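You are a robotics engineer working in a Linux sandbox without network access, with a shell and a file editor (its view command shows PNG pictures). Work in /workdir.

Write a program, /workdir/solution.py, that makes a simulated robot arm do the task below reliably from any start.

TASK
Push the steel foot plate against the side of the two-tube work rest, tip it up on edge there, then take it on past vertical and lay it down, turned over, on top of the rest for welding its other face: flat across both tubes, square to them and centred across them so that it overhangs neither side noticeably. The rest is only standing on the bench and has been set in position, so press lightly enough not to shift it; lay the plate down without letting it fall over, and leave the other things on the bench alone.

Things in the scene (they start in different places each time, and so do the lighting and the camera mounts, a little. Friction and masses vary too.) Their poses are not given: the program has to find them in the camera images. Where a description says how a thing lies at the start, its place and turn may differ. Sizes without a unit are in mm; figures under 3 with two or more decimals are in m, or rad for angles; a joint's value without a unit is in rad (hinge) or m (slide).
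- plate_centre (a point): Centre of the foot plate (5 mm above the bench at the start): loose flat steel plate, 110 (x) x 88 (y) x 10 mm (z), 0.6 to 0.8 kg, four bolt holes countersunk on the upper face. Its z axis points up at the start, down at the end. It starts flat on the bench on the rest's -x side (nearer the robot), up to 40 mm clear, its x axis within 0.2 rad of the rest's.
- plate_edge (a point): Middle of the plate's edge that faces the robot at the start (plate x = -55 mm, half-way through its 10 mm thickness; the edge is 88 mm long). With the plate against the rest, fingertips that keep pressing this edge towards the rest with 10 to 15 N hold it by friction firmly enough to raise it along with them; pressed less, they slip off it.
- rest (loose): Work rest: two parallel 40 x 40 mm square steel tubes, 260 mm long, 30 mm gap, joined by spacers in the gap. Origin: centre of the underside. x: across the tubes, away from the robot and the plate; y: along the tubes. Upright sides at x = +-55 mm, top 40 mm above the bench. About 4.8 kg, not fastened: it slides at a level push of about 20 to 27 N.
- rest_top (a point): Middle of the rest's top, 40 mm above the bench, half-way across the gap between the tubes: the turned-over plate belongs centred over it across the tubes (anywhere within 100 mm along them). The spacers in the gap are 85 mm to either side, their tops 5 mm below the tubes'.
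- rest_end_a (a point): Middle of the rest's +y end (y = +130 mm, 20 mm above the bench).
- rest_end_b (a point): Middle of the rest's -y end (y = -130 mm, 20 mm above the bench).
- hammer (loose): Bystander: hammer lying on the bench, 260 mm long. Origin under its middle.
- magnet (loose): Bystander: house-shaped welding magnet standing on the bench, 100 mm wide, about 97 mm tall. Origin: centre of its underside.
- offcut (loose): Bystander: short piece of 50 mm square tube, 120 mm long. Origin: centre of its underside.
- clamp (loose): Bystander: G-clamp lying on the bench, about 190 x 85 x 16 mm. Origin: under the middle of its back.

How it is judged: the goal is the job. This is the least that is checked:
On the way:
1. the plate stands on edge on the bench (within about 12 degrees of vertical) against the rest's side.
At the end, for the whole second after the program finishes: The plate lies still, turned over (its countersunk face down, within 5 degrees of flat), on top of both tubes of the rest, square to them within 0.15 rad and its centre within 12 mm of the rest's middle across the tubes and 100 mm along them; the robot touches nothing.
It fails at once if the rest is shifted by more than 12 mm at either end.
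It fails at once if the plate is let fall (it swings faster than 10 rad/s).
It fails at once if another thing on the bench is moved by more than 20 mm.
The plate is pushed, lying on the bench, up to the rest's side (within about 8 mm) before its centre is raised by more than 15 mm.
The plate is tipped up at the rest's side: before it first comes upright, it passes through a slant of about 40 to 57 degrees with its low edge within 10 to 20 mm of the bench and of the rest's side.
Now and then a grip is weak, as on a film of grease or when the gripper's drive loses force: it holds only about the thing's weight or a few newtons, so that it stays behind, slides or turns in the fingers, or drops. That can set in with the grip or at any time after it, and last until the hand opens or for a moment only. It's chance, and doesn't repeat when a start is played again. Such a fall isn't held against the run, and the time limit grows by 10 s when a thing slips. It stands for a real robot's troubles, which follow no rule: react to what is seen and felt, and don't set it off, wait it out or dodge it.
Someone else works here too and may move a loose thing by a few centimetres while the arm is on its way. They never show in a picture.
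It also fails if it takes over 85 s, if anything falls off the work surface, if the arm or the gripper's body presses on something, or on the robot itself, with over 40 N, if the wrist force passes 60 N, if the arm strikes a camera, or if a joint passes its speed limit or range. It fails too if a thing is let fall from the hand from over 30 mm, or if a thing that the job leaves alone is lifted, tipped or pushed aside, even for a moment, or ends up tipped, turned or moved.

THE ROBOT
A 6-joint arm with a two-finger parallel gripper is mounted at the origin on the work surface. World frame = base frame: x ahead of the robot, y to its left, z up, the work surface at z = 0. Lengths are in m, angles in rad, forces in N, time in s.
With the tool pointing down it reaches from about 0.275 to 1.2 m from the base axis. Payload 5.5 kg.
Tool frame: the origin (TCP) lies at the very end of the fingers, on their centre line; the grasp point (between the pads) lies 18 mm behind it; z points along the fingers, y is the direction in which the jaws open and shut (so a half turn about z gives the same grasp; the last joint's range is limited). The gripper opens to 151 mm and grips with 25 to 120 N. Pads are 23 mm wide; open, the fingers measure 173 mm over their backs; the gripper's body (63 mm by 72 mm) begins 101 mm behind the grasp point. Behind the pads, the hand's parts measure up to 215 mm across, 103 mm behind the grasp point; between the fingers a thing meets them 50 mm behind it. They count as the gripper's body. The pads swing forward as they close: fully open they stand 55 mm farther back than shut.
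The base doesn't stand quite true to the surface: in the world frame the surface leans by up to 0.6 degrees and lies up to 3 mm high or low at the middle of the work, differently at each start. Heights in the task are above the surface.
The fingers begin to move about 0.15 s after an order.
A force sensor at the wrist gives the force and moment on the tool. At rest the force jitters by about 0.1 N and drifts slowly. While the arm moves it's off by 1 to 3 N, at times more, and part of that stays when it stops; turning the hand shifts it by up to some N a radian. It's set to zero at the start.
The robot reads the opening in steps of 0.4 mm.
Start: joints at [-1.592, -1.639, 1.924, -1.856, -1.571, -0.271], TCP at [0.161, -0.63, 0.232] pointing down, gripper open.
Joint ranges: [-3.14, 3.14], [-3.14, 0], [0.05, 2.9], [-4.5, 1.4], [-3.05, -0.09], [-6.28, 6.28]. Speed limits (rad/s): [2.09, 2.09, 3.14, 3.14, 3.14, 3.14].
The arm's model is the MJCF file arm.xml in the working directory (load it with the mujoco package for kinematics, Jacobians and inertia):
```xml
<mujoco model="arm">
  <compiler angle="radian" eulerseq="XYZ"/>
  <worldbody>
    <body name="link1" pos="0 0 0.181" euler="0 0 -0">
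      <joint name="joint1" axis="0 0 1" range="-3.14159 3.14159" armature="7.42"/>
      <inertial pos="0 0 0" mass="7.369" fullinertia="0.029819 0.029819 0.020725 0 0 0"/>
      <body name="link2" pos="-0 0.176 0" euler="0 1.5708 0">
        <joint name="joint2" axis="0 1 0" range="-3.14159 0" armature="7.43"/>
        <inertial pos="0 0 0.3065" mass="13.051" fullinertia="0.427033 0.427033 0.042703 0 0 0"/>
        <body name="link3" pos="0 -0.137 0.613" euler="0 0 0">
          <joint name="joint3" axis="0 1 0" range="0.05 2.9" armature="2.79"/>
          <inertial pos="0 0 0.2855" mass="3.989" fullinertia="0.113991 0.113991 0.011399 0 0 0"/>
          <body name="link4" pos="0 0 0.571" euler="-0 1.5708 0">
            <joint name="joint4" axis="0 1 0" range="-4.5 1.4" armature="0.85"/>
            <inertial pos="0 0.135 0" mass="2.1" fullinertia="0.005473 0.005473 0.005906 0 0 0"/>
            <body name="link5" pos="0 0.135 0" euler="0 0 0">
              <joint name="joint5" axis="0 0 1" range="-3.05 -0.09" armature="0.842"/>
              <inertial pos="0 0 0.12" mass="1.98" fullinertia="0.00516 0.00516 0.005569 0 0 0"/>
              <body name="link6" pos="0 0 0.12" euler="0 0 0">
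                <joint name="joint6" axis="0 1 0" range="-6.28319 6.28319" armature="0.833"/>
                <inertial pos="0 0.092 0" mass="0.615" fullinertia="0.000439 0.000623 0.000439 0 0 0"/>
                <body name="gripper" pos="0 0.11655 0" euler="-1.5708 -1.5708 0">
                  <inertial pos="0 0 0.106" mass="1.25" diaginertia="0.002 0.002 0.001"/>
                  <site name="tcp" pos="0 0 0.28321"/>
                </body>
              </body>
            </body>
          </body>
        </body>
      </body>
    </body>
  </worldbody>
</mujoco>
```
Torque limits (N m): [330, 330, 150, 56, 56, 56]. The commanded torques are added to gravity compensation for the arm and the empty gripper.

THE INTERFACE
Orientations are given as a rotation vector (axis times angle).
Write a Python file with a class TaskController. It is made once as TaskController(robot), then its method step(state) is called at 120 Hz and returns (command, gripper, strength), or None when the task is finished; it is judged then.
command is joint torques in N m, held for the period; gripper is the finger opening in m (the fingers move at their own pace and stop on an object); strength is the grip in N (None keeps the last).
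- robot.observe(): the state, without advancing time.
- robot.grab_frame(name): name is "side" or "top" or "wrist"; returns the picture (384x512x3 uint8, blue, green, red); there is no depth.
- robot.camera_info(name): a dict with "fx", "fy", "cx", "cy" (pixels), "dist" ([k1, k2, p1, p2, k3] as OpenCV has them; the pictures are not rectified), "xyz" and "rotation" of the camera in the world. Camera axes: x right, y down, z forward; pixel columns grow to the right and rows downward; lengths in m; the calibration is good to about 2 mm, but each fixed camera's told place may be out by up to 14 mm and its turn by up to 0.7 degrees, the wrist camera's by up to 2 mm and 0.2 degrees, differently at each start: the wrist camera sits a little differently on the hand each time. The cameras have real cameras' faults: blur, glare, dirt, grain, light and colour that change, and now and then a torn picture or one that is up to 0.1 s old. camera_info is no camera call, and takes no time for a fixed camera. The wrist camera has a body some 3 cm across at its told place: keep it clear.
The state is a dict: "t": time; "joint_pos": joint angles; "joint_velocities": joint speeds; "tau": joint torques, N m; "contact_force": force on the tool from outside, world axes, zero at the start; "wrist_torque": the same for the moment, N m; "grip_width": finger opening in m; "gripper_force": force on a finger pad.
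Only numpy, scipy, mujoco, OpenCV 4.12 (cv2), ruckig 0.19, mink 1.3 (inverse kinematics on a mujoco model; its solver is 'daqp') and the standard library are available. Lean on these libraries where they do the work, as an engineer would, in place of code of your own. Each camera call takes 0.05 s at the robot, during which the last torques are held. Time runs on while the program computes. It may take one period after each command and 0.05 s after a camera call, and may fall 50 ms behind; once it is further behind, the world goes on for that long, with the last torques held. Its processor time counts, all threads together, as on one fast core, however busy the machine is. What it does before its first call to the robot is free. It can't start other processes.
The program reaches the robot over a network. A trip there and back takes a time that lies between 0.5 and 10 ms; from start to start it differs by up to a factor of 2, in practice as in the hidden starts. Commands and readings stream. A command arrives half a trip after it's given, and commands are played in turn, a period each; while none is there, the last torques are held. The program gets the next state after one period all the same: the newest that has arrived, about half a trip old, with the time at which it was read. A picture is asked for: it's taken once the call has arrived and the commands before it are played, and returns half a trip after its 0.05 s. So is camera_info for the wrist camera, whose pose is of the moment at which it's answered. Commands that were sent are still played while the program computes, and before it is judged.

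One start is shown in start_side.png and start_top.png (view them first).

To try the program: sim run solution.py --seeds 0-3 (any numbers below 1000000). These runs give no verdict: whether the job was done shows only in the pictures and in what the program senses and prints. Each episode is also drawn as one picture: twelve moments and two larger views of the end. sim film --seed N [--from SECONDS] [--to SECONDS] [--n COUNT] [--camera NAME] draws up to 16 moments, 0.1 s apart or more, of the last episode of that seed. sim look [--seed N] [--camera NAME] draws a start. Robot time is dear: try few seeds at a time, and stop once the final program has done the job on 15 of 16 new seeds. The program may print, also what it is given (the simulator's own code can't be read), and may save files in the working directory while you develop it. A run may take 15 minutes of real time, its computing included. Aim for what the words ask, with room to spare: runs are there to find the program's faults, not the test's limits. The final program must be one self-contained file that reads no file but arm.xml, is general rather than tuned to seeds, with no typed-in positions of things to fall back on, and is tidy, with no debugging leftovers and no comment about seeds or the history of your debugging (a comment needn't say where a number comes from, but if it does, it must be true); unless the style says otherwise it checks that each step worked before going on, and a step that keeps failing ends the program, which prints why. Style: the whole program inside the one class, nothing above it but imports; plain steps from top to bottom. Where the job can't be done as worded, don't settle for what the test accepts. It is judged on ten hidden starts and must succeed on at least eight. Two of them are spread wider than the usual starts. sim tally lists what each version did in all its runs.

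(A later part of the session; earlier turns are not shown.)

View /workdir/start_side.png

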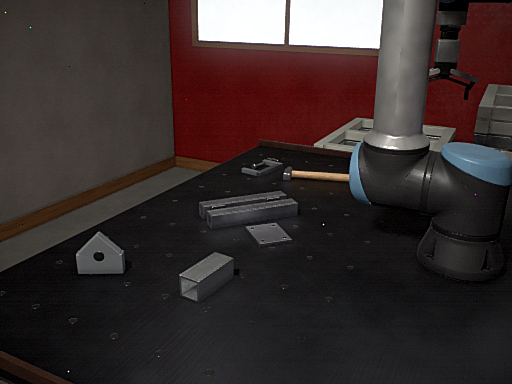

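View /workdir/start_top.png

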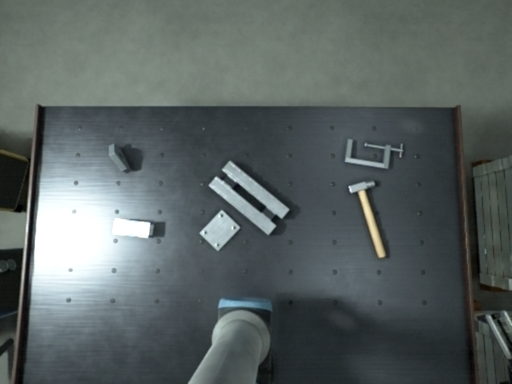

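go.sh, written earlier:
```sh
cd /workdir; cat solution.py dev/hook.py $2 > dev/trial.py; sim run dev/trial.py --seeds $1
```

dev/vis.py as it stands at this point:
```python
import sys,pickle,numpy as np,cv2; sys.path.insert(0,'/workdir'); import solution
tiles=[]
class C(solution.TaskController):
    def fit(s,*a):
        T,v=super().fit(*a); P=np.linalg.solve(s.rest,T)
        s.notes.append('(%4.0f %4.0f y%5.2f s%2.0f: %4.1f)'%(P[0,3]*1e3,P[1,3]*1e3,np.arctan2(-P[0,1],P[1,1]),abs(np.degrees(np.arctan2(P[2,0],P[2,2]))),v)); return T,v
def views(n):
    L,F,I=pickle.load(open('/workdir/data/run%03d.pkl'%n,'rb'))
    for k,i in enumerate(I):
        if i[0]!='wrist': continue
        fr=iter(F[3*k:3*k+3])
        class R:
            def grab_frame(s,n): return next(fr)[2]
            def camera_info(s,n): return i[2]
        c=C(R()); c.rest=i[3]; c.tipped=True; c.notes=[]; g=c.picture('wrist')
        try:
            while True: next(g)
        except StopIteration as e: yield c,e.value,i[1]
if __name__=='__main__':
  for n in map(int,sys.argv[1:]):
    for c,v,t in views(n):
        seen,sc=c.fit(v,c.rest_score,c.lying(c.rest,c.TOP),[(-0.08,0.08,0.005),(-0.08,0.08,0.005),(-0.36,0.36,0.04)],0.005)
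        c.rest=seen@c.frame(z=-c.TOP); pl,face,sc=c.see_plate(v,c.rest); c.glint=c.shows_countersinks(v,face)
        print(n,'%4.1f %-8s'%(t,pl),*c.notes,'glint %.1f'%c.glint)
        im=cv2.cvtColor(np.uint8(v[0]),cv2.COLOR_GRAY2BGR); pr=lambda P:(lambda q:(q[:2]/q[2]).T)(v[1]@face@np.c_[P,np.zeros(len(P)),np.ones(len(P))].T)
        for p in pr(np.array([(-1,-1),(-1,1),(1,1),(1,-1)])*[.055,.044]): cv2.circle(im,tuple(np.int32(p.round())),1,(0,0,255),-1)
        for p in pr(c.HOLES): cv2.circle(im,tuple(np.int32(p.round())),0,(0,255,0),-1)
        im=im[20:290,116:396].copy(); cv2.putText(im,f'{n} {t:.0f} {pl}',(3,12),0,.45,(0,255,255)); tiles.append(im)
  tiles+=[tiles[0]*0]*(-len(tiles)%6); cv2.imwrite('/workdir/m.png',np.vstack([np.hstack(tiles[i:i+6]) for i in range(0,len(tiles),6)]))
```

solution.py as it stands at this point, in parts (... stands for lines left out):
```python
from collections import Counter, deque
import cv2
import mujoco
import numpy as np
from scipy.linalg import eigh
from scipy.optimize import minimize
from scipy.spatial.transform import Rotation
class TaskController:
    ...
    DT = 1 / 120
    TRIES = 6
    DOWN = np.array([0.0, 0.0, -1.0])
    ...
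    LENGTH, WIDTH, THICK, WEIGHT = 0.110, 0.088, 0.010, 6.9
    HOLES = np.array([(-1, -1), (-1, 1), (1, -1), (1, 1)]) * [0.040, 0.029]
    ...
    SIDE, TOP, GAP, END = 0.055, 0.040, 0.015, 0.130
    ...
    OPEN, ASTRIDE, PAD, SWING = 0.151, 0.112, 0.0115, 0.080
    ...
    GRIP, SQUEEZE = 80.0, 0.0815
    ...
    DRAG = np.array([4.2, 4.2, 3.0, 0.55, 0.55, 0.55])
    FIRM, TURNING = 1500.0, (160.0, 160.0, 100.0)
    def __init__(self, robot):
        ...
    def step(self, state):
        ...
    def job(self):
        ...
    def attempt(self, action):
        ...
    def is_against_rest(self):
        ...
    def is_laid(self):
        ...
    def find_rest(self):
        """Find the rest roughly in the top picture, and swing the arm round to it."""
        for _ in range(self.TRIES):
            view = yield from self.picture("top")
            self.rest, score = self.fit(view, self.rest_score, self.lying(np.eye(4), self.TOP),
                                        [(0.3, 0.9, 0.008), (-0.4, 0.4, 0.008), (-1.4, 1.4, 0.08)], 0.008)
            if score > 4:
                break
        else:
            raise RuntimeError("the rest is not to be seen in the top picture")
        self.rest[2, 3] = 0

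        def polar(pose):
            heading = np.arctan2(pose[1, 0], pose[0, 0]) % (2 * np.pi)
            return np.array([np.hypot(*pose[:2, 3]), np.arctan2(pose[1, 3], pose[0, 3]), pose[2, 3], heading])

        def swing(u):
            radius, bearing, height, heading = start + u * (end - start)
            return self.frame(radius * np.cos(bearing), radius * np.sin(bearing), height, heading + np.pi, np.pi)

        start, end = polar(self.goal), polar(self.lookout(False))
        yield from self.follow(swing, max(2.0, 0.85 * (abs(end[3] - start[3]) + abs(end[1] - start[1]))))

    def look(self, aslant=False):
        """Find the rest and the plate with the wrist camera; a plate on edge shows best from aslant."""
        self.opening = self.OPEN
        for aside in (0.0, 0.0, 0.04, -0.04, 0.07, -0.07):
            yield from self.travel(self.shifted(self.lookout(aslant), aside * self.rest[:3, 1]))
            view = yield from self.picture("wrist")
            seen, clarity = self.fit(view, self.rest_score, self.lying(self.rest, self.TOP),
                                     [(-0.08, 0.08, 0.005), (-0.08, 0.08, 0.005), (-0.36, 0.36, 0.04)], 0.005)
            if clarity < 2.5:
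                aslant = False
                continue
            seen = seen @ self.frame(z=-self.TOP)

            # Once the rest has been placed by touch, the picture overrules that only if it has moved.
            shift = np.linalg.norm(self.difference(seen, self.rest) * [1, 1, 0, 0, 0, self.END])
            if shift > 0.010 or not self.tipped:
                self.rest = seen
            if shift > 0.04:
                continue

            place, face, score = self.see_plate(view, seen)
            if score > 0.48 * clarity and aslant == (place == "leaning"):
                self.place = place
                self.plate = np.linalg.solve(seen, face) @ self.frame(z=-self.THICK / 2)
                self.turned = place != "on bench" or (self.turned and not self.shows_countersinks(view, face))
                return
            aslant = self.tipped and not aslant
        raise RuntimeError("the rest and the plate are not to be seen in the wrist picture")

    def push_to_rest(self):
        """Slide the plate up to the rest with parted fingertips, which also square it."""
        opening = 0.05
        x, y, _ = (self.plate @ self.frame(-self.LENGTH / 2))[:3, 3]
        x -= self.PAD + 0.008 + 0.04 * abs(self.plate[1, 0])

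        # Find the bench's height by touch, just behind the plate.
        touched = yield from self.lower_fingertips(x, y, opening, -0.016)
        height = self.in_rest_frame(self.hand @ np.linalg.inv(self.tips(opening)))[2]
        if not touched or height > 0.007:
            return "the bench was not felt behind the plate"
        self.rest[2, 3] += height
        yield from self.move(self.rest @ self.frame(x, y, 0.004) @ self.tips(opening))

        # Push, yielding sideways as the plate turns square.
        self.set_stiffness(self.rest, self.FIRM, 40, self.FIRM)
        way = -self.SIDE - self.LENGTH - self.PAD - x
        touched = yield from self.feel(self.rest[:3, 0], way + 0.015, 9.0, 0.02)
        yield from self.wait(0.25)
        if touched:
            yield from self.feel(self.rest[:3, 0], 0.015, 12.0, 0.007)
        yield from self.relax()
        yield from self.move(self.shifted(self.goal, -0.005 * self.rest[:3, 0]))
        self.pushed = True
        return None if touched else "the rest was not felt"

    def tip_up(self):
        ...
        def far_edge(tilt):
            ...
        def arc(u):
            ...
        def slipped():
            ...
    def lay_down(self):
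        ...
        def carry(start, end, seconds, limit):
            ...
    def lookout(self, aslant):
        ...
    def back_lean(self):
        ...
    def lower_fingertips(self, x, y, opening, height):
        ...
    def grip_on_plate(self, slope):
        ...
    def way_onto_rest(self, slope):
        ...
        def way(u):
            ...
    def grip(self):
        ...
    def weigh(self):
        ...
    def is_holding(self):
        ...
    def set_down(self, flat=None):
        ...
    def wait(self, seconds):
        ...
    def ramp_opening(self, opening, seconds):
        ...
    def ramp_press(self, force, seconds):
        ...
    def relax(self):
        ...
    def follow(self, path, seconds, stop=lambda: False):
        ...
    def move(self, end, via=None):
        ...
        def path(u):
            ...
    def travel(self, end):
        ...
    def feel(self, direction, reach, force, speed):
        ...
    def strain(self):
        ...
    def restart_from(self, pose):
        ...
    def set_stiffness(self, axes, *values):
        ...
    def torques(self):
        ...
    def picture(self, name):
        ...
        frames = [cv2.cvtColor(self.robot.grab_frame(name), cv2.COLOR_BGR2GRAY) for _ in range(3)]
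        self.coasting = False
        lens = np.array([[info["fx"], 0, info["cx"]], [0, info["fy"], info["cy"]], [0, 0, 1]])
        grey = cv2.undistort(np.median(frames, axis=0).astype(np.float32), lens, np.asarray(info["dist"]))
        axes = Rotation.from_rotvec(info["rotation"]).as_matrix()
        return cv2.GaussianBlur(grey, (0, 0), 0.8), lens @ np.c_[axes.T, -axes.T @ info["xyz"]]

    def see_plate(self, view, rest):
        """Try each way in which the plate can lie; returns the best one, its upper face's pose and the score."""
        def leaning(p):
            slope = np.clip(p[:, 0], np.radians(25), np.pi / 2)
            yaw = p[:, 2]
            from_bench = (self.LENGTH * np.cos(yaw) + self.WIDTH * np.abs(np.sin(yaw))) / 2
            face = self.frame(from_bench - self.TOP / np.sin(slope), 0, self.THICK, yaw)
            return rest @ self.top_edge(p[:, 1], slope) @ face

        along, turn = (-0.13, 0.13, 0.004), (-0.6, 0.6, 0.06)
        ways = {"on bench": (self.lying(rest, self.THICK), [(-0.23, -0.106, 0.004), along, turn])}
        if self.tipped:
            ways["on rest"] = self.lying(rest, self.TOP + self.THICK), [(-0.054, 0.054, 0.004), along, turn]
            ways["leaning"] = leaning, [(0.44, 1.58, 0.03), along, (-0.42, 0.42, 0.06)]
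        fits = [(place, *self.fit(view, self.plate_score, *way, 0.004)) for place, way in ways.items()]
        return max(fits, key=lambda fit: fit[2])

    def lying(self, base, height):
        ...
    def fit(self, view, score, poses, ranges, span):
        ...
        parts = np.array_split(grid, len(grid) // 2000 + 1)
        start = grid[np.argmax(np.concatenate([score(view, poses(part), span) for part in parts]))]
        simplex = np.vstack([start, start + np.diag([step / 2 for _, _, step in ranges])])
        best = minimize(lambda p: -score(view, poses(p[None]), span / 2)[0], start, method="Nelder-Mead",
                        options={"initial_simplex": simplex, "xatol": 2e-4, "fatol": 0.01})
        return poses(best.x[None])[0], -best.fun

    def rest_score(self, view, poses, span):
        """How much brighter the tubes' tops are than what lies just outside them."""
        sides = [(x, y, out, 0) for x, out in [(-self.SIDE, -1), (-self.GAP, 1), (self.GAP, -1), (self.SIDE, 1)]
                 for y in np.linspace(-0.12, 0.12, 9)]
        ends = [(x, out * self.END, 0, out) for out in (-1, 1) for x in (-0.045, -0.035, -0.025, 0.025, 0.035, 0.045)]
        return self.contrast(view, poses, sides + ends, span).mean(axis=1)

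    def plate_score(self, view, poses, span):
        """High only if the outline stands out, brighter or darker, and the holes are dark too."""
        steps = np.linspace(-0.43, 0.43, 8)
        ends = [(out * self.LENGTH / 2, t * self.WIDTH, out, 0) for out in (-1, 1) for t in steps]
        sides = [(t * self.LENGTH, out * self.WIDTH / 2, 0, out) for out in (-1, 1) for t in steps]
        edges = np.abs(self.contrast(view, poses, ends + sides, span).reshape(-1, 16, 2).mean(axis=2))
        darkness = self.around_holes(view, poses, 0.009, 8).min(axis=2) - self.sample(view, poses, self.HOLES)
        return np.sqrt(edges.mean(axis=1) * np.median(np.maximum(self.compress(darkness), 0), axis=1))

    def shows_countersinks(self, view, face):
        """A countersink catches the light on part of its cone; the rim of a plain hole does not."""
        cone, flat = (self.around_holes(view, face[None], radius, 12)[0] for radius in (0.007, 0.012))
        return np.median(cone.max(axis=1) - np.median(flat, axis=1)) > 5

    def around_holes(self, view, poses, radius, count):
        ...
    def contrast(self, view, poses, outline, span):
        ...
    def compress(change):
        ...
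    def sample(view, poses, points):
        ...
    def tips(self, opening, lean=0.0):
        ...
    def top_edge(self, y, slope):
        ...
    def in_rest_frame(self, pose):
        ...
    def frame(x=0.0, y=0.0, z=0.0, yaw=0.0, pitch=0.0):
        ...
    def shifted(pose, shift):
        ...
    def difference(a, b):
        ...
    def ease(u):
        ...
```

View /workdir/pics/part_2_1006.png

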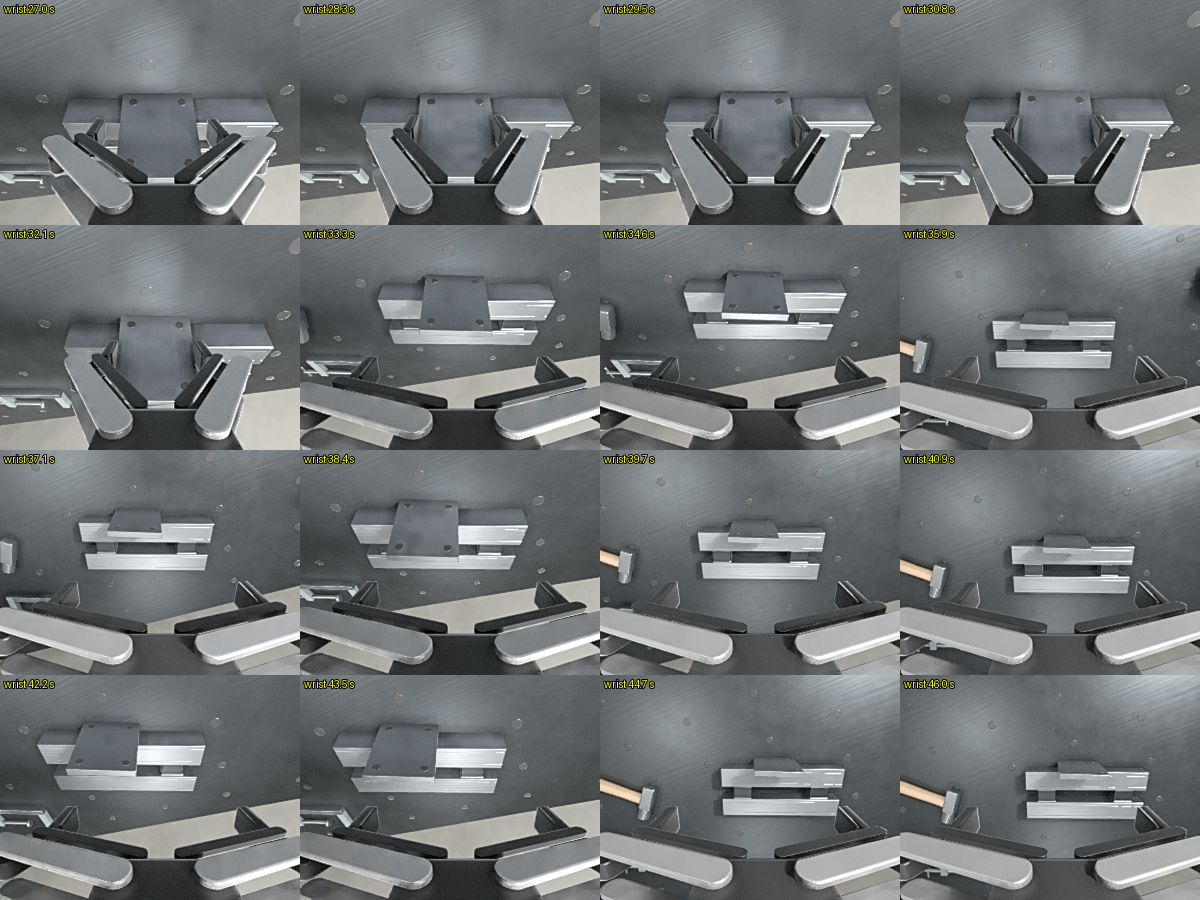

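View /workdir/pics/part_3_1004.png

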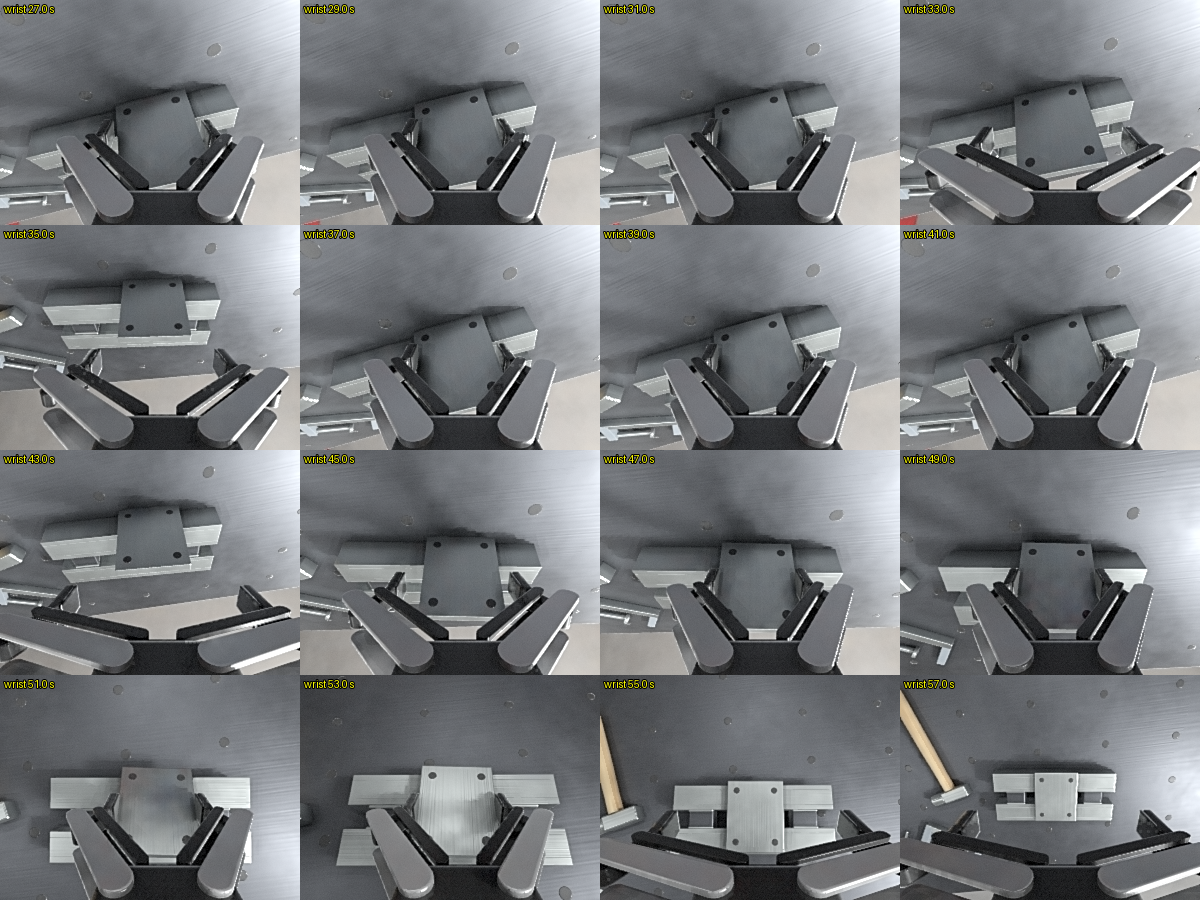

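```bash
cd /workdir; cat > dev/st3.py <<'E'
    def job(s):
        yield from s.find_rest(); yield from s.look()
        yield from s.attempt(s.push_to_rest)
        yield from s.tip_up(); y=s.in_rest_frame(s.hand)[1]; print('y by touch',y)
        s.opening=s.OPEN
        for k in range(2):
            for a,side in ((True,0),(True,.04),(False,0)):
                yield from s.travel(s.shifted(s.lookout(a),side*s.rest[:3,1])); yield from s.picture('wrist'); yield
            if k: return
            s.place='leaning'; s.plate=s.top_edge(y,np.pi/2)@s.frame(.015,0,.005)
            yield from s.travel(s.lookout(True)); print((yield from s.lay_down())); s.opening=s.OPEN
    def weigh(s):
        yield from s.wait(.3); return 0
E
bash dev/go.sh 1004 dev/st3.py; bash dev/go.sh 1006 dev/st3.py; python dev/vis.py 14 15
```

View /workdir/m.png

```text
seed 1004: ran (40.83 s, 0.31 s of it while the program computed)
  peaks (forces smoothed over 0.04 s; joint_speed as a share of its limit): {'wrist_N': 15.03, 'joint_speed': 0.69}
  printed:
    /workdir/data/run014.pkl
    3.6 on bench (610 -140 y-0.13 s0: 8.9) (5 17 y0.01 s0: 7.2) (-133 33 y0.01 s0: 7.4)
    12.9 on bench (1 -2 y-0.00 s0: 6.9) (-109 35 y-0.01 s0: 5.4)
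    y by touch 0.034492523863744164
    the plate stayed behind
seed 1004 drawn, picture: /workdir/pics/film_26_1004.png
1 run
seed 1006: ran (41.28 s, 0.29 s of it while the program computed)
  peaks (forces smoothed over 0.04 s; joint_speed as a share of its limit): {'wrist_N': 14.47, 'joint_speed': 0.69}
  printed:
    /workdir/data/run015.pkl
    4.0 on bench (631 -16 y-0.36 s0: 9.8) (-3 -1 y-0.01 s0: 8.9) (-128 -16 y-0.07 s0: 8.8)
    13.2 on bench (-0 0 y-0.00 s0: 8.7) (-110 -15 y-0.01 s0: 7.5)
    y by touch -0.015180762645231938
    the plate stayed behind
seed 1006 drawn, picture: /workdir/pics/film_27_1006.png
1 run
14  3.6 on bench (   5   17 y 0.01 s 0:  7.2) (-133   33 y 0.01 s 0:  7.4) ( -44   87 y-0.21 s 0:  2.2) ( -58   23 y-0.19 s42:  2.8) glint 0.0
14 12.9 on bench (   1   -2 y-0.00 s 0:  6.9) (-109   35 y-0.01 s 0:  5.4) ( -50  -83 y 0.07 s 0:  2.3) ( -60   38 y 0.02 s74:  2.2) glint 0.0
14 25.0 leaning  (   5    3 y-0.05 s 0:  4.7) (-106   28 y 0.04 s 0:  1.7) ( -53   26 y-0.11 s 0:  2.6) ( -61   35 y-0.20 s38:  3.0) glint 1.0
14 26.2 leaning  (   1    3 y-0.00 s 0:  5.3) (-106   46 y-0.28 s 0:  1.3) ( -49   35 y-0.09 s 0:  2.2) ( -65   31 y 0.00 s90:  6.3) glint 0.0
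14 28.3 leaning  (   2    3 y-0.00 s 0:  6.5) (-162  100 y-0.52 s 0:  1.0) ( -47   85 y-0.17 s 0:  1.9) ( -59  -29 y-0.36 s34:  2.2) glint 1.0
14 36.0 leaning  (   3    3 y-0.02 s 0:  5.3) (-107   29 y 0.01 s 0:  1.6) ( -54   34 y 0.20 s 0:  2.8) ( -61   30 y 0.00 s74:  3.0) glint 1.0
14 37.2 leaning  (   2    3 y-0.01 s 0:  5.5) (-105   30 y-0.01 s 0:  1.5) ( -52   78 y 0.15 s 0:  2.1) ( -65   30 y 0.00 s90:  3.1) glint 0.0
14 39.3 leaning  (   3    2 y-0.01 s 0:  6.6) (-165  100 y-0.51 s 0:  1.2) ( -51  -86 y 0.09 s 0:  2.3) ( -61  -29 y-0.33 s34:  2.3) glint 1.0
15  4.0 on bench (  -3   -1 y-0.01 s 0:  8.9) (-128  -16 y-0.07 s 0:  8.8) ( -50  -83 y 0.09 s 0:  2.2) ( -61  -21 y-0.04 s45:  3.0) glint 1.0
15 13.2 on bench (  -0    0 y-0.00 s 0:  8.7) (-110  -15 y-0.01 s 0:  7.5) ( -39  -14 y 0.00 s 0:  1.8) ( -59  -19 y-0.03 s73:  3.1) glint 1.0
15 25.6 leaning  (  -4    1 y 0.00 s 0:  5.9) (-105  -70 y 0.29 s 0:  0.7) ( -50  -81 y 0.08 s 0:  2.1) ( -65  -16 y-0.00 s90:  3.8) glint 0.0
15 26.8 leaning  (  -3    1 y 0.00 s 0:  5.9) (-113  -46 y-0.59 s 0:  0.6) ( -48  -26 y-0.13 s 0:  2.3) ( -65  -16 y-0.00 s90:  3.7) glint 0.0
15 28.8 on rest  (  -3    0 y-0.00 s 0:  8.2) (-108   52 y 0.40 s 0:  0.8) ( -50  -84 y 0.10 s 0:  2.2) ( -53 -105 y-0.20 s61:  1.5) glint 1.0
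15 36.5 leaning  (  -4    0 y 0.00 s 0:  6.2) (-103  -13 y-0.06 s 0:  0.9) ( -51  -15 y 0.15 s 0:  2.2) ( -65  -17 y-0.00 s90:  3.8) glint 1.0
15 37.8 on rest  (  -3    1 y 0.01 s 0:  6.3) (-106  -17 y-0.03 s 0:  0.6) ( -51  -21 y 0.07 s 0:  2.2) ( -65  -18 y 0.00 s90:  2.2) glint 0.0
15 39.8 on rest  (  -3    0 y 0.00 s 0:  8.2) (-106   48 y 0.39 s 0:  0.8) ( -50  -84 y 0.10 s 0:  2.2) ( -58  -86 y 0.29 s38:  1.3) glint 1.0
```

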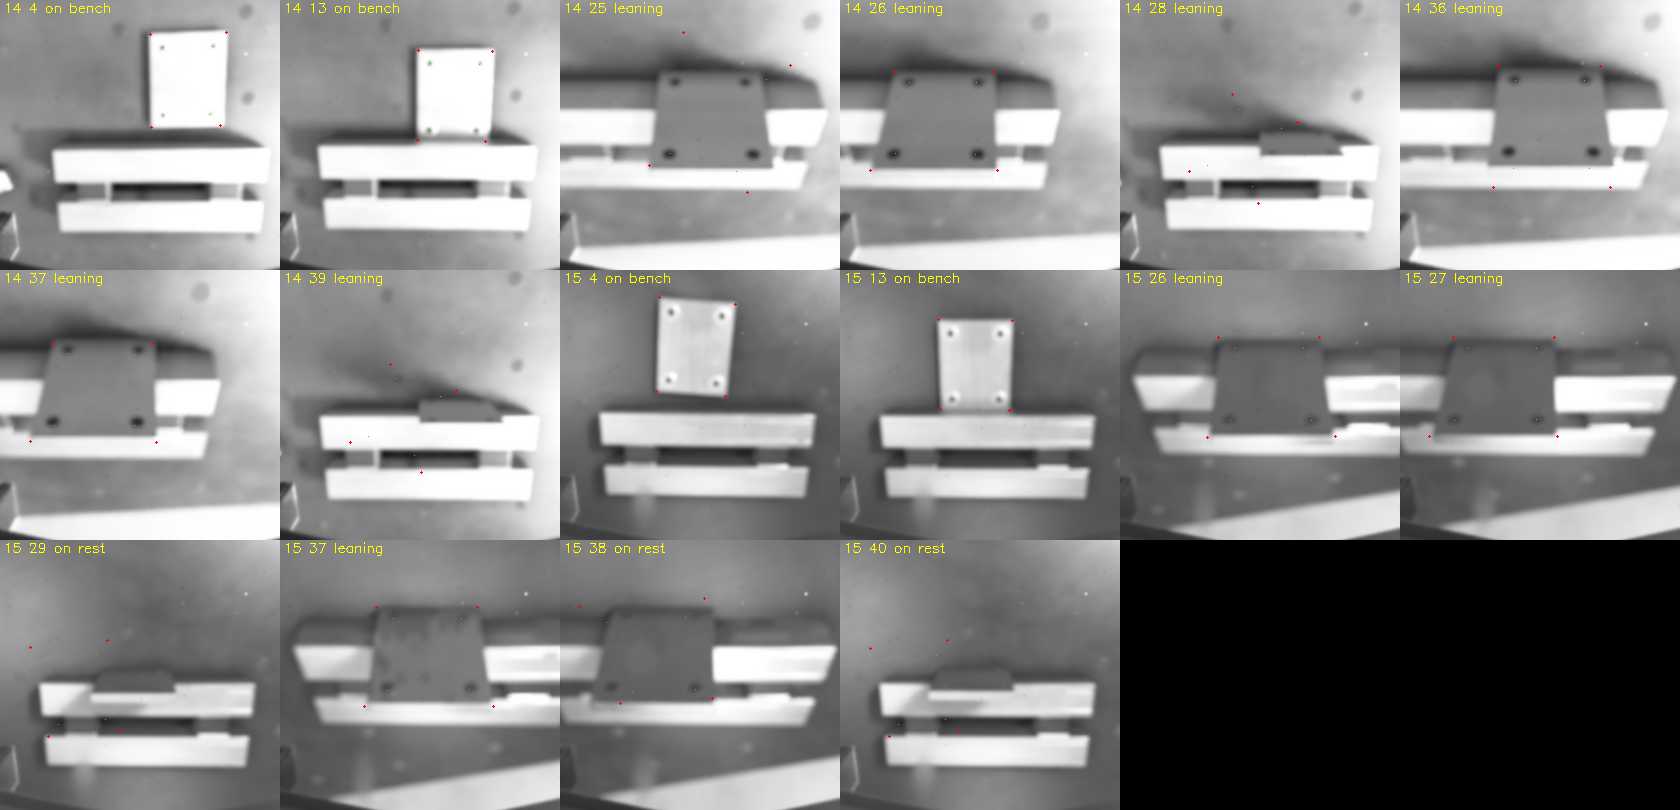

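```bash
cd /workdir; cp solution.py dev/v3.py; python - <<'E'
s=open('solution.py').read()
def rep(a,b):
    global s
    assert s.count(a)==1,a; s=s.replace(a,b)
rep("""            self.rest, score = self.fit(view, self.rest_score, self.lying(np.eye(4), self.TOP),
                                        [(0.3, 0.9, 0.008), (-0.4, 0.4, 0.008), (-1.4, 1.4, 0.08)], 0.008)
""","""            self.rest, score = self.see_rest(view, np.eye(4), (0.3, 0.9, 0.008), (-0.4, 0.4, 0.008), (-1.4, 1.4, 0.08))
""")
rep("        self.rest[2, 3] = 0\n","")
a=s.index("    def look(self"); b=s.index("    def push_to_rest")
s=s[:a]+'''    def look(self, aslant=False):
        """Find the rest and a flat plate with the wrist camera from above, or a leaning plate from aslant."""
        self.opening = self.OPEN
        for aside in (0.0, 0.0, 0.04, -0.04, 0.07, -0.07):
            yield from self.travel(self.shifted(self.lookout(aslant), aside * self.rest[:3, 1]))
            view = yield from self.picture("wrist")
            seen = self.rest
            if not aslant:
                near = (-0.08, 0.08, 0.005)
                seen, score = self.see_rest(view, self.rest, near, near, (-0.36, 0.36, 0.04))
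                if score < 3:
                    continue
                # Once the rest has been placed by touch, the picture overrules that only if it has moved.
                shift = np.linalg.norm(self.difference(seen, self.rest) * [1, 1, 0, 0, 0, self.END])
                if shift > 0.008 or not self.tipped:
                    self.rest = seen
                if shift > 0.04:
                    continue
            place, plate, score = self.see_plate(view, seen)
            if score > 3 and aslant == (place == "leaning"):
                self.place, self.plate = place, plate
                self.turned = place != "on bench" or (self.turned and not self.shows_countersinks(view, seen @ plate))
                return
            aslant = self.tipped and not aslant
        raise RuntimeError("the rest and the plate are not to be seen in the wrist picture")

'''+s[b:]
a=s.index("    def see_plate"); b=s.index("    def rest_score")
s=s[:a]+'''    def see_rest(self, view, base, *ranges):
        """The rest's pose and score, searched over ranges of x, y and yaw about base."""
        def tops(x, y, yaw):
            return base @ self.frame(x, y, self.TOP, yaw)

        best, score = self.fit(view, self.rest_score, tops, ranges)
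        return tops(*best) @ self.frame(z=-self.TOP), score

    def see_plate(self, view, rest):
        """Try each way in which the plate can come to rest; returns the best place, pose and score."""
        def on_bench(x, y, yaw):
            return self.frame(x, y, self.THICK / 2, yaw)

        def on_rest(x, y, yaw):
            return self.frame(x, y, self.TOP + self.THICK / 2, yaw)

        def leaning(slope, y, yaw):
            from_bench = (self.LENGTH * np.cos(yaw) + self.WIDTH * np.abs(np.sin(yaw))) / 2
            return self.top_edge(y, slope) @ self.frame(from_bench - self.TOP / np.sin(slope), 0, self.THICK / 2, yaw)

        def on_edge(slope, y, gap):
            return self.frame(-gap) @ leaning(slope, y, 0.0)

        along, turn = (-0.13, 0.13, 0.004), (-0.6, 0.6, 0.06)
        ways = [("on bench", on_bench, [(-0.23, -0.106, 0.004), along, turn])]
        if self.tipped:
            ways += [("on rest", on_rest, [(-0.056, 0.056, 0.004), along, turn]),
                     ("leaning", leaning, [(0.43, 0.70, 0.03), along, (-0.42, 0.42, 0.06)]),
                     ("leaning", on_edge, [(0.70, np.pi / 2, 0.03), along, (-0.006, 0.012, 0.003)])]
        face, found = self.frame(z=self.THICK / 2), []
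        for place, pose, ranges in ways:
            best, score = self.fit(view, self.plate_score, lambda *p: rest @ pose(*p) @ face, ranges)
            if pose is on_edge:
                # The gap is no larger than the camera's error, and a plate this steep stands on its end face.
                best = np.pi / 2 if best[0] > np.radians(84) else best[0], best[1], 0.0
            found.append((place, pose(*best), score))
        return max(found, key=lambda entry: entry[2])

    @staticmethod
    def fit(view, score, poses, ranges):
        """Search a grid of (low, high, step) ranges for the best-scoring parameters, then refine them."""
        low, high, steps = np.array(ranges).T
        span = steps[1]
        axes = [np.linspace(a, b, round((b - a) / step) + 1) for a, b, step in ranges]
        grid = np.stack(np.meshgrid(*axes), axis=-1).reshape(-1, len(axes))
        parts = np.array_split(grid, len(grid) // 2000 + 1)
        start = grid[np.argmax(np.concatenate([score(view, poses(*part.T), span) for part in parts]))]
        simplex = np.vstack([start, start + np.diag(np.where(start < high, steps, -steps) / 2)])
        best = minimize(lambda p: -score(view, poses(*p)[None], span / 2)[0], start, method="Nelder-Mead",
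                        bounds=list(zip(low, high)), options={"initial_simplex": simplex, "xatol": 2e-4, "fatol": 0.01})
        return best.x, -best.fun

'''+s[b:]
rep('"""High only if the outline stands out, brighter or darker, and the holes are dark too."""','"""Counts an outline that stands out, brighter or darker, and dark holes; edges across the face count against."""')
rep("""        return np.sqrt(edges.mean(axis=1) * np.median(np.maximum(self.compress(darkness), 0), axis=1))
""","""        holes = np.median(np.maximum(self.compress(darkness), 0), axis=1)
        lines = [(x, y) for y in (-0.012, 0.012) for x in np.linspace(-0.048, 0.048, 13)]
        changes = np.abs(np.diff(self.sample(view, poses, lines).reshape(-1, 2, 13)))
        return edges.mean(axis=1) + 0.5 * holes - 0.4 * self.compress(changes.max(axis=2)).mean(axis=1)
""")
rep("""    def shows_countersinks(self, view, face):""","""    def shows_countersinks(self, view, plate):""")
rep("""        cone, flat = (self.around_holes(view, face[None],""","""        face = plate @ self.frame(z=self.THICK / 2)
        cone, flat = (self.around_holes(view, face[None],""")
open('solution.py','w').write(s)
E
cat > dev/vis.py <<'E'
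import sys,pickle,numpy as np,cv2; sys.path.insert(0,'/workdir'); import solution
tiles=[]
class C(solution.TaskController):
    def fit(s,*a):
        p,v=super().fit(*a); s.notes.append('(%5.0f %4.0f %5.0f: %4.1f)'%(p[0]*(1e3 if a[3][0][0]<.4 else 57.3),p[1]*1e3,p[2]*1e3,v)); return p,v
def views(n):
    L,F,I=pickle.load(open('/workdir/data/run%03d.pkl'%n,'rb'))
    for k,i in enumerate(I):
        if i[0]!='wrist': continue
        fr=iter(F[3*k:3*k+3])
        class R:
            def grab_frame(s,n): return next(fr)[2]
            def camera_info(s,n): return i[2]
        c=C(R()); c.rest=i[3]; c.tipped=True; c.notes=[]; g=c.picture('wrist')
        try:
            while True: next(g)
        except StopIteration as e: yield c,e.value,i[1],cv2.Rodrigues(i[2]['rotation'])[0][2,2]>-.85
for n in map(int,sys.argv[1:]):
    for c,v,t,asl in views(n):
        seen=c.rest
        if not asl: seen,sc=c.see_rest(v,c.rest,(-0.08,0.08,0.005),(-0.08,0.08,0.005),(-0.36,0.36,0.04))
        else: c.notes.append(' '*24)
        pl,P,sc=c.see_plate(v,seen); face=seen@P@c.frame(z=.005)
        print('%2d %4.1f %s %-8s'%(n,t,'A' if asl else 'V',pl),*c.notes,int(c.shows_countersinks(v,seen@P)))
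        im=cv2.cvtColor(np.uint8(v[0]),cv2.COLOR_GRAY2BGR); pr=lambda P:(lambda q:(q[:2]/q[2]).T)(v[1]@face@np.c_[P,np.zeros(len(P)),np.ones(len(P))].T)
        for p in pr(np.array([(-1,-1),(-1,1),(1,1),(1,-1)])*[.055,.044]): cv2.circle(im,tuple(np.int32(p.round())),1,(0,0,255),-1)
        im=im[20:290,116:396].copy(); cv2.putText(im,f'{n} {t:.0f} {pl}',(3,12),0,.45,(0,255,255)); tiles.append(im)
tiles+=[tiles[0]*0]*(-len(tiles)%6); cv2.imwrite('/workdir/m.png',np.vstack([np.hstack(tiles[i:i+6]) for i in range(0,len(tiles),6)]))
E
export OMP_NUM_THREADS=1 OPENBLAS_NUM_THREADS=1; time python dev/vis.py 0 2 3 4 5 6 7 8 9 10 11 12 13 14 15
```

```text
 0  3.8 V on bench (   11  -19    -1:  7.6) ( -141   -8   -29:  9.6) (   -5   83     4:  1.3) (   36  -10   -14:  1.9) (   40   -9     5:  1.9) 1
 0 12.0 V on bench (   -1   -0    -0:  7.6) ( -110   -6     7:  7.1) (   -6  -82     5:  1.4) (   36   -6     7:  0.9) (   55   -6     5:  1.2) 1
 0 23.8 V leaning  (    2    0     1:  7.2) ( -106   84    -2:  1.0) (   -5  -84     1:  1.1) (   25  -20     0: -0.5) (   87   -5     5:  2.0) 1
 0 36.0 V on rest  (    1   -0     2:  6.4) ( -106   81     1:  1.1) (   -1   -2     2:  9.6) (   25  130   357:  0.2) (   88   60    12:  0.6) 0
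 2  3.6 V on bench (  -14   -3    -2:  8.4) ( -133   22  -156: 11.7) (   -3   84     8:  1.9) (   37    7  -182:  1.0) (   89   99    12:  1.3) 1
 2 11.7 V on bench (    0    0    -1:  8.1) ( -110   25    11:  7.5) (   -2  -84     4:  1.8) (   34   24   -26:  2.2) (   71   23    -3:  2.8) 1
 2 22.9 A leaning                           ( -198   87    85:  1.0) (  -40   23    76:  2.7) (   40   21   -23:  1.7) (   90   24    -1:  5.4) 0
 2 33.7 V on rest  (    2   -0     1:  6.9) ( -106   86    29:  1.0) (   -1    0   -12: 10.1) (   25  130   420:  0.5) (   75  -82    -4:  0.1) 0
 3  3.9 V on bench (    9   -0    14:  8.8) ( -134  -12  -137: 13.0) (   -2  -84     3:  2.0) (   38  -21  -113:  0.4) (   70  -18    -0:  0.5) 1
 3 11.6 V on bench (   -1    0    -1:  8.9) ( -110   -7    -7:  9.9) (   -2  -83     2:  1.9) (   36   -7     7:  2.8) (   71   -7    -4:  3.3) 1
 3 23.0 A leaning                           ( -200   30   349:  0.8) (  -44  -12   -70:  2.4) (   38  -11     5:  1.9) (   90   -7     4:  5.5) 0
 3 33.8 V on rest  (   -1   -0     0:  7.7) ( -106   92    22:  0.7) (   -1   -0    -1: 11.6) (   25  130   358: -0.0) (   88   -8    12:  0.5) 0
 4  3.8 V on bench (   -7    6     1:  8.6) ( -145   -7  -142: 13.3) (   -3  -83     5:  1.9) (   33  -16   -96:  1.8) (   60  -13     6:  0.5) 1
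 4 12.9 V on bench (    1    0    -1:  8.2) ( -111   -3     1:  9.6) (   -3  -84    11:  2.1) (   36   -2     6:  2.6) (   70   -2    -2:  2.9) 1
 4 24.0 A leaning                           ( -136  -69  -439:  0.9) (  -40   -9  -119:  2.5) (   39   -1   111:  1.3) (   90   -2     1:  5.8) 0
 4 34.7 V on rest  (    1   -0     1:  6.6) ( -106  -94     2:  1.0) (    1   -1   -15: 10.9) (   35  -84    -1: -0.3) (   76   82    -6: -0.3) 0
 5  4.0 V on bench (   -2    1     7:  8.4) ( -146  -13  -164: 10.6) (   -2  -84    15:  2.0) (   31  -26  -157:  1.2) (   58  -22     6:  0.3) 1
 5 12.9 V on bench (    0   -0    -1:  8.2) ( -110   -6    21:  5.6) (   -2  -84     6:  1.9) (   35   -6     5:  2.0) (   90   -5    12:  2.0) 1
 5 14.8 A on bench                          ( -127   -7    -8:  5.0) (  -10   78    -4:  1.4) (   28   -7    18:  1.4) (   80   -9    -6:  1.0) 1
 5 16.7 V on bench (    2    0     4:  8.2) ( -109   -6    12:  5.6) (   -2  -83     6:  2.0) (   35   -6     0:  2.0) (   90   -5    12:  1.9) 1
 5 18.6 A on bench                          ( -127   -7    -8:  5.0) (  -10   78     2:  1.4) (   27   -6    34:  1.3) (   80   -9    -6:  0.9) 1
 5 20.6 V on bench (    2    0     2:  8.2) ( -110   -6    17:  5.6) (   -2  -83     5:  2.0) (   35   -6     7:  2.0) (   90   -6    12:  1.9) 1
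 6  4.0 V on bench (   -2    1     7:  8.4) ( -146  -13  -162: 10.7) (   -2  -84    11:  2.0) (   30  -29  -228:  0.9) (   59  -22     6:  0.3) 1
 6 13.0 V on bench (   -0   -0     2:  8.2) ( -110   -6    12:  5.6) (   -2  -84     3:  1.8) (   35   -6    11:  2.0) (   90   -5    12:  2.0) 1
 6 24.5 A leaning                           ( -133   81   -26:  1.1) (  -46   -9  -138:  3.0) (   38   -5   -13:  1.3) (   90   -7     3:  5.7) 0
 6 34.5 V leaning  (   -3    0    -2:  7.1) ( -106  115   559:  0.9) (   -2   84     5:  2.7) (   40   -8    22:  1.7) (   74   -7    -6:  4.6) 0
 6 36.5 A leaning                           ( -134   84   -59:  1.1) (  -12   80   -18:  1.9) (   35  -14   408:  1.5) (   63   -6     0:  6.6) 0
 6 46.1 V leaning  (   -3    0    -1:  7.3) ( -124   88  -120:  1.0) (   -3   85     2:  2.4) (   40   -5    59:  4.0) (   40   -7    -3:  5.1) 0
 6 48.2 A leaning                           ( -134   86   -43:  1.5) (  -43   -8   -67:  4.2) (   39   -7     4: 12.0) (   40   -7     1: 12.0) 0
 6 57.5 V leaning  (   -3    0    -2:  7.9) ( -106  -97    29:  1.1) (   -3   84     4:  2.3) (   33   -7    11:  8.5) (   40   -7    10:  7.5) 0
 6 59.7 A leaning                           ( -133   82    65:  1.8) (  -12   80    -5:  1.6) (   32   -6     1: 13.9) (   40   -6    12:  8.6) 0
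 6 69.1 A leaning                           ( -196   -2     2:  4.4) (  -12   79    -6:  1.6) (   26   -6     7: 13.4) (   40   -5    12:  2.5) 0
 6 78.4 V on rest  (   -3    0    -1:  7.4) ( -106  114   575:  0.8) (   -3    1     2:  9.5) (   36   80    -1: -0.1) (   90   59    12:  0.7) 0
 7  3.8 V on bench (    3    4    -2:  8.5) ( -125   14   -85: 13.2) (   -3   85    -4:  1.7) (   35  -78   -15:  1.8) (   45  -78     9:  1.8) 1
 7 10.9 V on bench (   -1   -0    -3:  8.6) ( -110   18    -2: 11.1) (   -2  -83     2:  1.4) (   35   16   -33:  3.2) (   70   17    -4:  4.0) 1
 7 22.2 A leaning                           ( -114  104  -230:  0.7) (  -44   18    54:  2.7) (   39   14    16:  2.1) (   89   17     5:  5.1) 0
 7 32.5 V on rest  (   -0    1     2:  7.0) ( -106   31  -351:  1.5) (  -21  -50  -149: 10.0) (   25  130   420:  0.2) (   90  -41    -6:  2.4) 0
 7 41.5 V on bench (   -0    0     6:  8.6) ( -152  -50  -150: 14.0) (   -3  -84    -8:  1.6) (   37  -81   419:  0.1) (   56  -72     6:  2.0) 0
 8  3.8 V on bench (    3    4    -1:  8.5) ( -125   15   -84: 13.3) (   -3   86    -7:  1.5) (   35  -77    -9:  1.9) (   40  -77     6:  2.0) 1
 8 10.8 V on bench (   -1    0    -3:  8.6) ( -110   18    -5: 11.2) (   -3   84   -18:  1.5) (   35   16   -37:  3.1) (   70   17    -4:  3.9) 1
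 8 22.3 A leaning                           ( -137    1   250:  0.7) (  -44   16    40:  2.8) (   39   22    25:  2.2) (   90   16     2:  5.6) 0
 8 33.3 V on rest  (   -0    0     3:  7.0) ( -106  115    64:  1.8) (  -42   30   244: 11.1) (   40   47   420:  1.1) (   63   26    -0:  3.7) 0
 8 39.6 V on rest  (   -0    1     4:  7.0) ( -106  115   102:  2.0) (  -43   30   237: 11.1) (   40   45   420:  1.4) (   63   25    -0:  3.4) 0
 8 46.2 V on rest  (   -0    0     1:  7.0) ( -106  116    57:  1.8) (  -43   30   242: 11.1) (   40   45   418:  2.0) (   63   25     1:  3.3) 0
 8 55.3 V on rest  (    0   -0    -1:  7.1) ( -110   94   -38:  1.2) (   -0   -1    -6: 11.2) (   34  -83    28:  0.9) (   73  -83    -4:  1.1) 0
 9  3.9 V on bench (  -15   -8     7:  8.4) ( -146   43  -185: 13.2) (   -2  -85    -6:  1.9) (   29   23  -277:  1.5) (   90   58    10:  1.5) 1
 9 12.5 V on bench (   -1   -0    -2:  8.3) ( -109   49     5:  6.6) (   -4   84     0:  2.0) (   35   47   -40:  1.6) (   90   47    11:  2.1) 1
 9 24.0 A leaning                           ( -132  130   447:  1.3) (  -45   52    -7:  3.3) (   40   49    13:  1.9) (   90   49     1:  7.1) 0
 9 35.2 V on rest  (   -1    0     2:  6.8) ( -125  108  -242:  1.4) (   -3    1   -16: 11.3) (   39  116    34: -0.4) (   90   58    12:  1.5) 0
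10  3.2 V on bench (   -3  -12    -4:  7.9) ( -133    4    89: 12.9) (   -3  -85     5:  1.8) (   35    6   -42:  0.0) (   90   65    12:  1.8) 1
10 11.1 V on bench (    0    0    -0:  7.6) ( -109    1    -2:  8.1) (   -3  -85    -2:  1.8) (   35    1    -3:  1.8) (   71    0    -4:  2.7) 1
10 22.2 A leaning                           ( -150   58   -60:  1.4) (  -44    4     6:  3.2) (   40    3    25:  2.6) (   90    2    -1:  5.4) 0
10 33.3 V on rest  (    1    0    -1:  6.3) ( -106   58    -4:  0.7) (   -2    0    -0: 11.3) (   35  -86    13: -0.1) (   90   59    12:  1.1) 0
11  3.8 V on bench (   13    5    -2:  9.2) ( -143   42  -142: 13.5) (   -4  -83     8:  1.8) (   33   31  -104:  1.9) (   62   32     6:  0.3) 1
11 12.7 V on bench (    2    0     0:  8.9) ( -110   48     7: 10.2) (   -4  -84     6:  1.8) (   35   45   -42:  2.8) (   71   47    -3:  3.1) 1
11 23.6 A leaning                           ( -185  130   499:  1.2) (  -40   47    95:  3.0) (   40   45   -22:  2.2) (   90   47     1:  7.6) 0
11 34.7 V on rest  (    2   -0    -0:  7.7) ( -106   79    -2:  1.1) (   -1    1     3: 11.6) (   25  130   408:  0.2) (   73  -82    -4:  0.2) 0
12  3.7 V on bench (   -1   -8    10:  8.2) ( -141  -29  -163: 10.8) (   -3   84     9:  1.6) (   33  -41  -192:  1.3) (   90   62    12:  0.9) 1
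12 12.1 V on bench (    0   -1     2:  8.2) ( -111  -23     5:  8.7) (   -3   84     6:  1.9) (   33  -21    48:  1.4) (   71  -23    -3:  2.6) 1
12 23.1 A leaning                           ( -163    4   -32:  1.1) (  -45  -21   -48:  2.8) (   39  -21    20:  2.4) (   90  -23     1:  6.1) 0
12 34.2 V on rest  (   -0    0     0:  7.0) ( -106   89     3:  1.0) (   -2   -1    -5: 10.2) (   35  -85     9: -0.2) (   90   61    12:  0.5) 0
13  3.3 V on bench (  -10   -7     7:  8.7) ( -126  -46    -1: 10.2) (   -2  -85     3:  1.6) (   36  -44    19:  1.0) (   57  -46     4:  2.2) 1
13 11.2 V on bench (    0    0     0:  8.6) ( -110  -46     5:  8.7) (   -4  -86    -5:  1.9) (   34  -43    66:  2.1) (   70  -46    -3:  2.7) 1
13 22.6 A leaning                           ( -230 -125  -516:  2.4) (  -44  -43    11:  2.8) (   40  -47   -25:  2.1) (   90  -46    -0:  6.5) 0
13 33.5 V on rest  (    1   -0    -2:  7.2) ( -123    4    -3:  1.7) (  -22   -0    14: 10.9) (   35  -85    -9: -0.2) (   83    2    -6:  3.1) 0
13 43.9 V on rest  (    0   -0    -3:  7.0) ( -123   -2    18:  1.5) (  -22    0    13: 10.5) (   36  -84     1: -0.5) (   84    2    -6:  3.1) 0
13 52.8 V on rest  (    2   -0    -0:  6.9) ( -106   85    10:  1.2) (   -1    1     5: 11.2) (   37  130  -182: -0.4) (   90   59    12:  0.4) 0
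14  3.6 V on bench (    5   17     9:  7.2) ( -133   33    12: 11.2) (   -4  -85     5:  1.8) (   33   31   -68: -0.5) (   71   32    -4:  0.8) 0
14 12.9 V on bench (    1   -2    -3:  6.9) ( -110   35    -9:  5.3) (   -3  -83     7:  1.9) (   37   34   -13:  1.6) (   90  -54    12:  2.0) 0
14 25.0 A leaning                           ( -143   69   174:  1.1) (  -42   36   -45:  3.6) (   40   34    -4:  1.4) (   90   34     0:  7.9) 0
14 26.2 A leaning                           ( -127  115  -320:  0.7) (  -41   35    51:  4.1) (   40   35   -12:  2.1) (   90   34     0:  7.5) 0
14 28.3 V leaning  (    2    3    -2:  6.5) ( -134   71   -43:  1.0) (   -4  -86    10:  1.9) (   25   40     0: -0.5) (   87   31     6:  3.2) 1
14 36.0 A leaning                           ( -159   42  -152:  0.8) (  -47   38   -19:  2.9) (   39   34    -3:  1.1) (   90   34     2:  7.9) 0
14 37.2 A leaning                           ( -138   75   -55:  1.0) (  -44   35    38:  3.4) (   38   35   -11:  1.8) (   90   34     2:  7.9) 0
14 39.3 V leaning  (    3    2    -6:  6.6) ( -138   63  -180:  1.1) (   -5  -85    14:  1.8) (   33   -1    57: -0.3) (   85   31    12:  3.0) 1
15  4.0 V on bench (   -3   -1    -8:  8.9) ( -128  -16   -70: 12.2) (   -3   83    -3:  1.7) (   36  -17     1:  0.5) (   54  -18     6:  1.6) 1
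15 13.2 V on bench (   -0    0    -1:  8.7) ( -110  -15   -10:  9.5) (   -3   83   -18:  1.7) (   36  -14    -0:  2.5) (   72  -14    -4:  3.0) 1
15 25.6 A leaning                           ( -135   50    73:  0.7) (  -49  -15     3:  3.4) (   37  -16    -5:  1.8) (   90  -16     5:  5.5) 0
15 26.8 A leaning                           ( -195    5     8:  0.8) (  -48  -15     8:  3.8) (   38  -16    -1:  2.0) (   90  -14     5:  5.6) 0
15 28.8 V leaning  (   -3    0    -2:  8.2) ( -106   74    81:  1.0) (   -3   82     3:  1.8) (   25  -10     0:  1.4) (   84  -17     8:  2.4) 1
15 36.5 A leaning                           ( -143  -60   139:  0.6) (  -51  -13   -40:  3.1) (   36  -22     0:  1.3) (   90  -17     6:  5.9) 1
15 37.8 A leaning                           ( -138   90   144:  0.6) (  -50  -16   -14:  3.2) (   37  -18    -3:  1.4) (   90  -17     7:  5.6) 1
15 39.8 V leaning  (   -3    0     0:  8.2) ( -106   94   -16:  0.9) (   -3   82   -18:  1.7) (   25  -11     0:  0.4) (   88  -17     6:  2.3) 1

real	0m26.639s
user	0m26.189s
sys	0m0.207s
```

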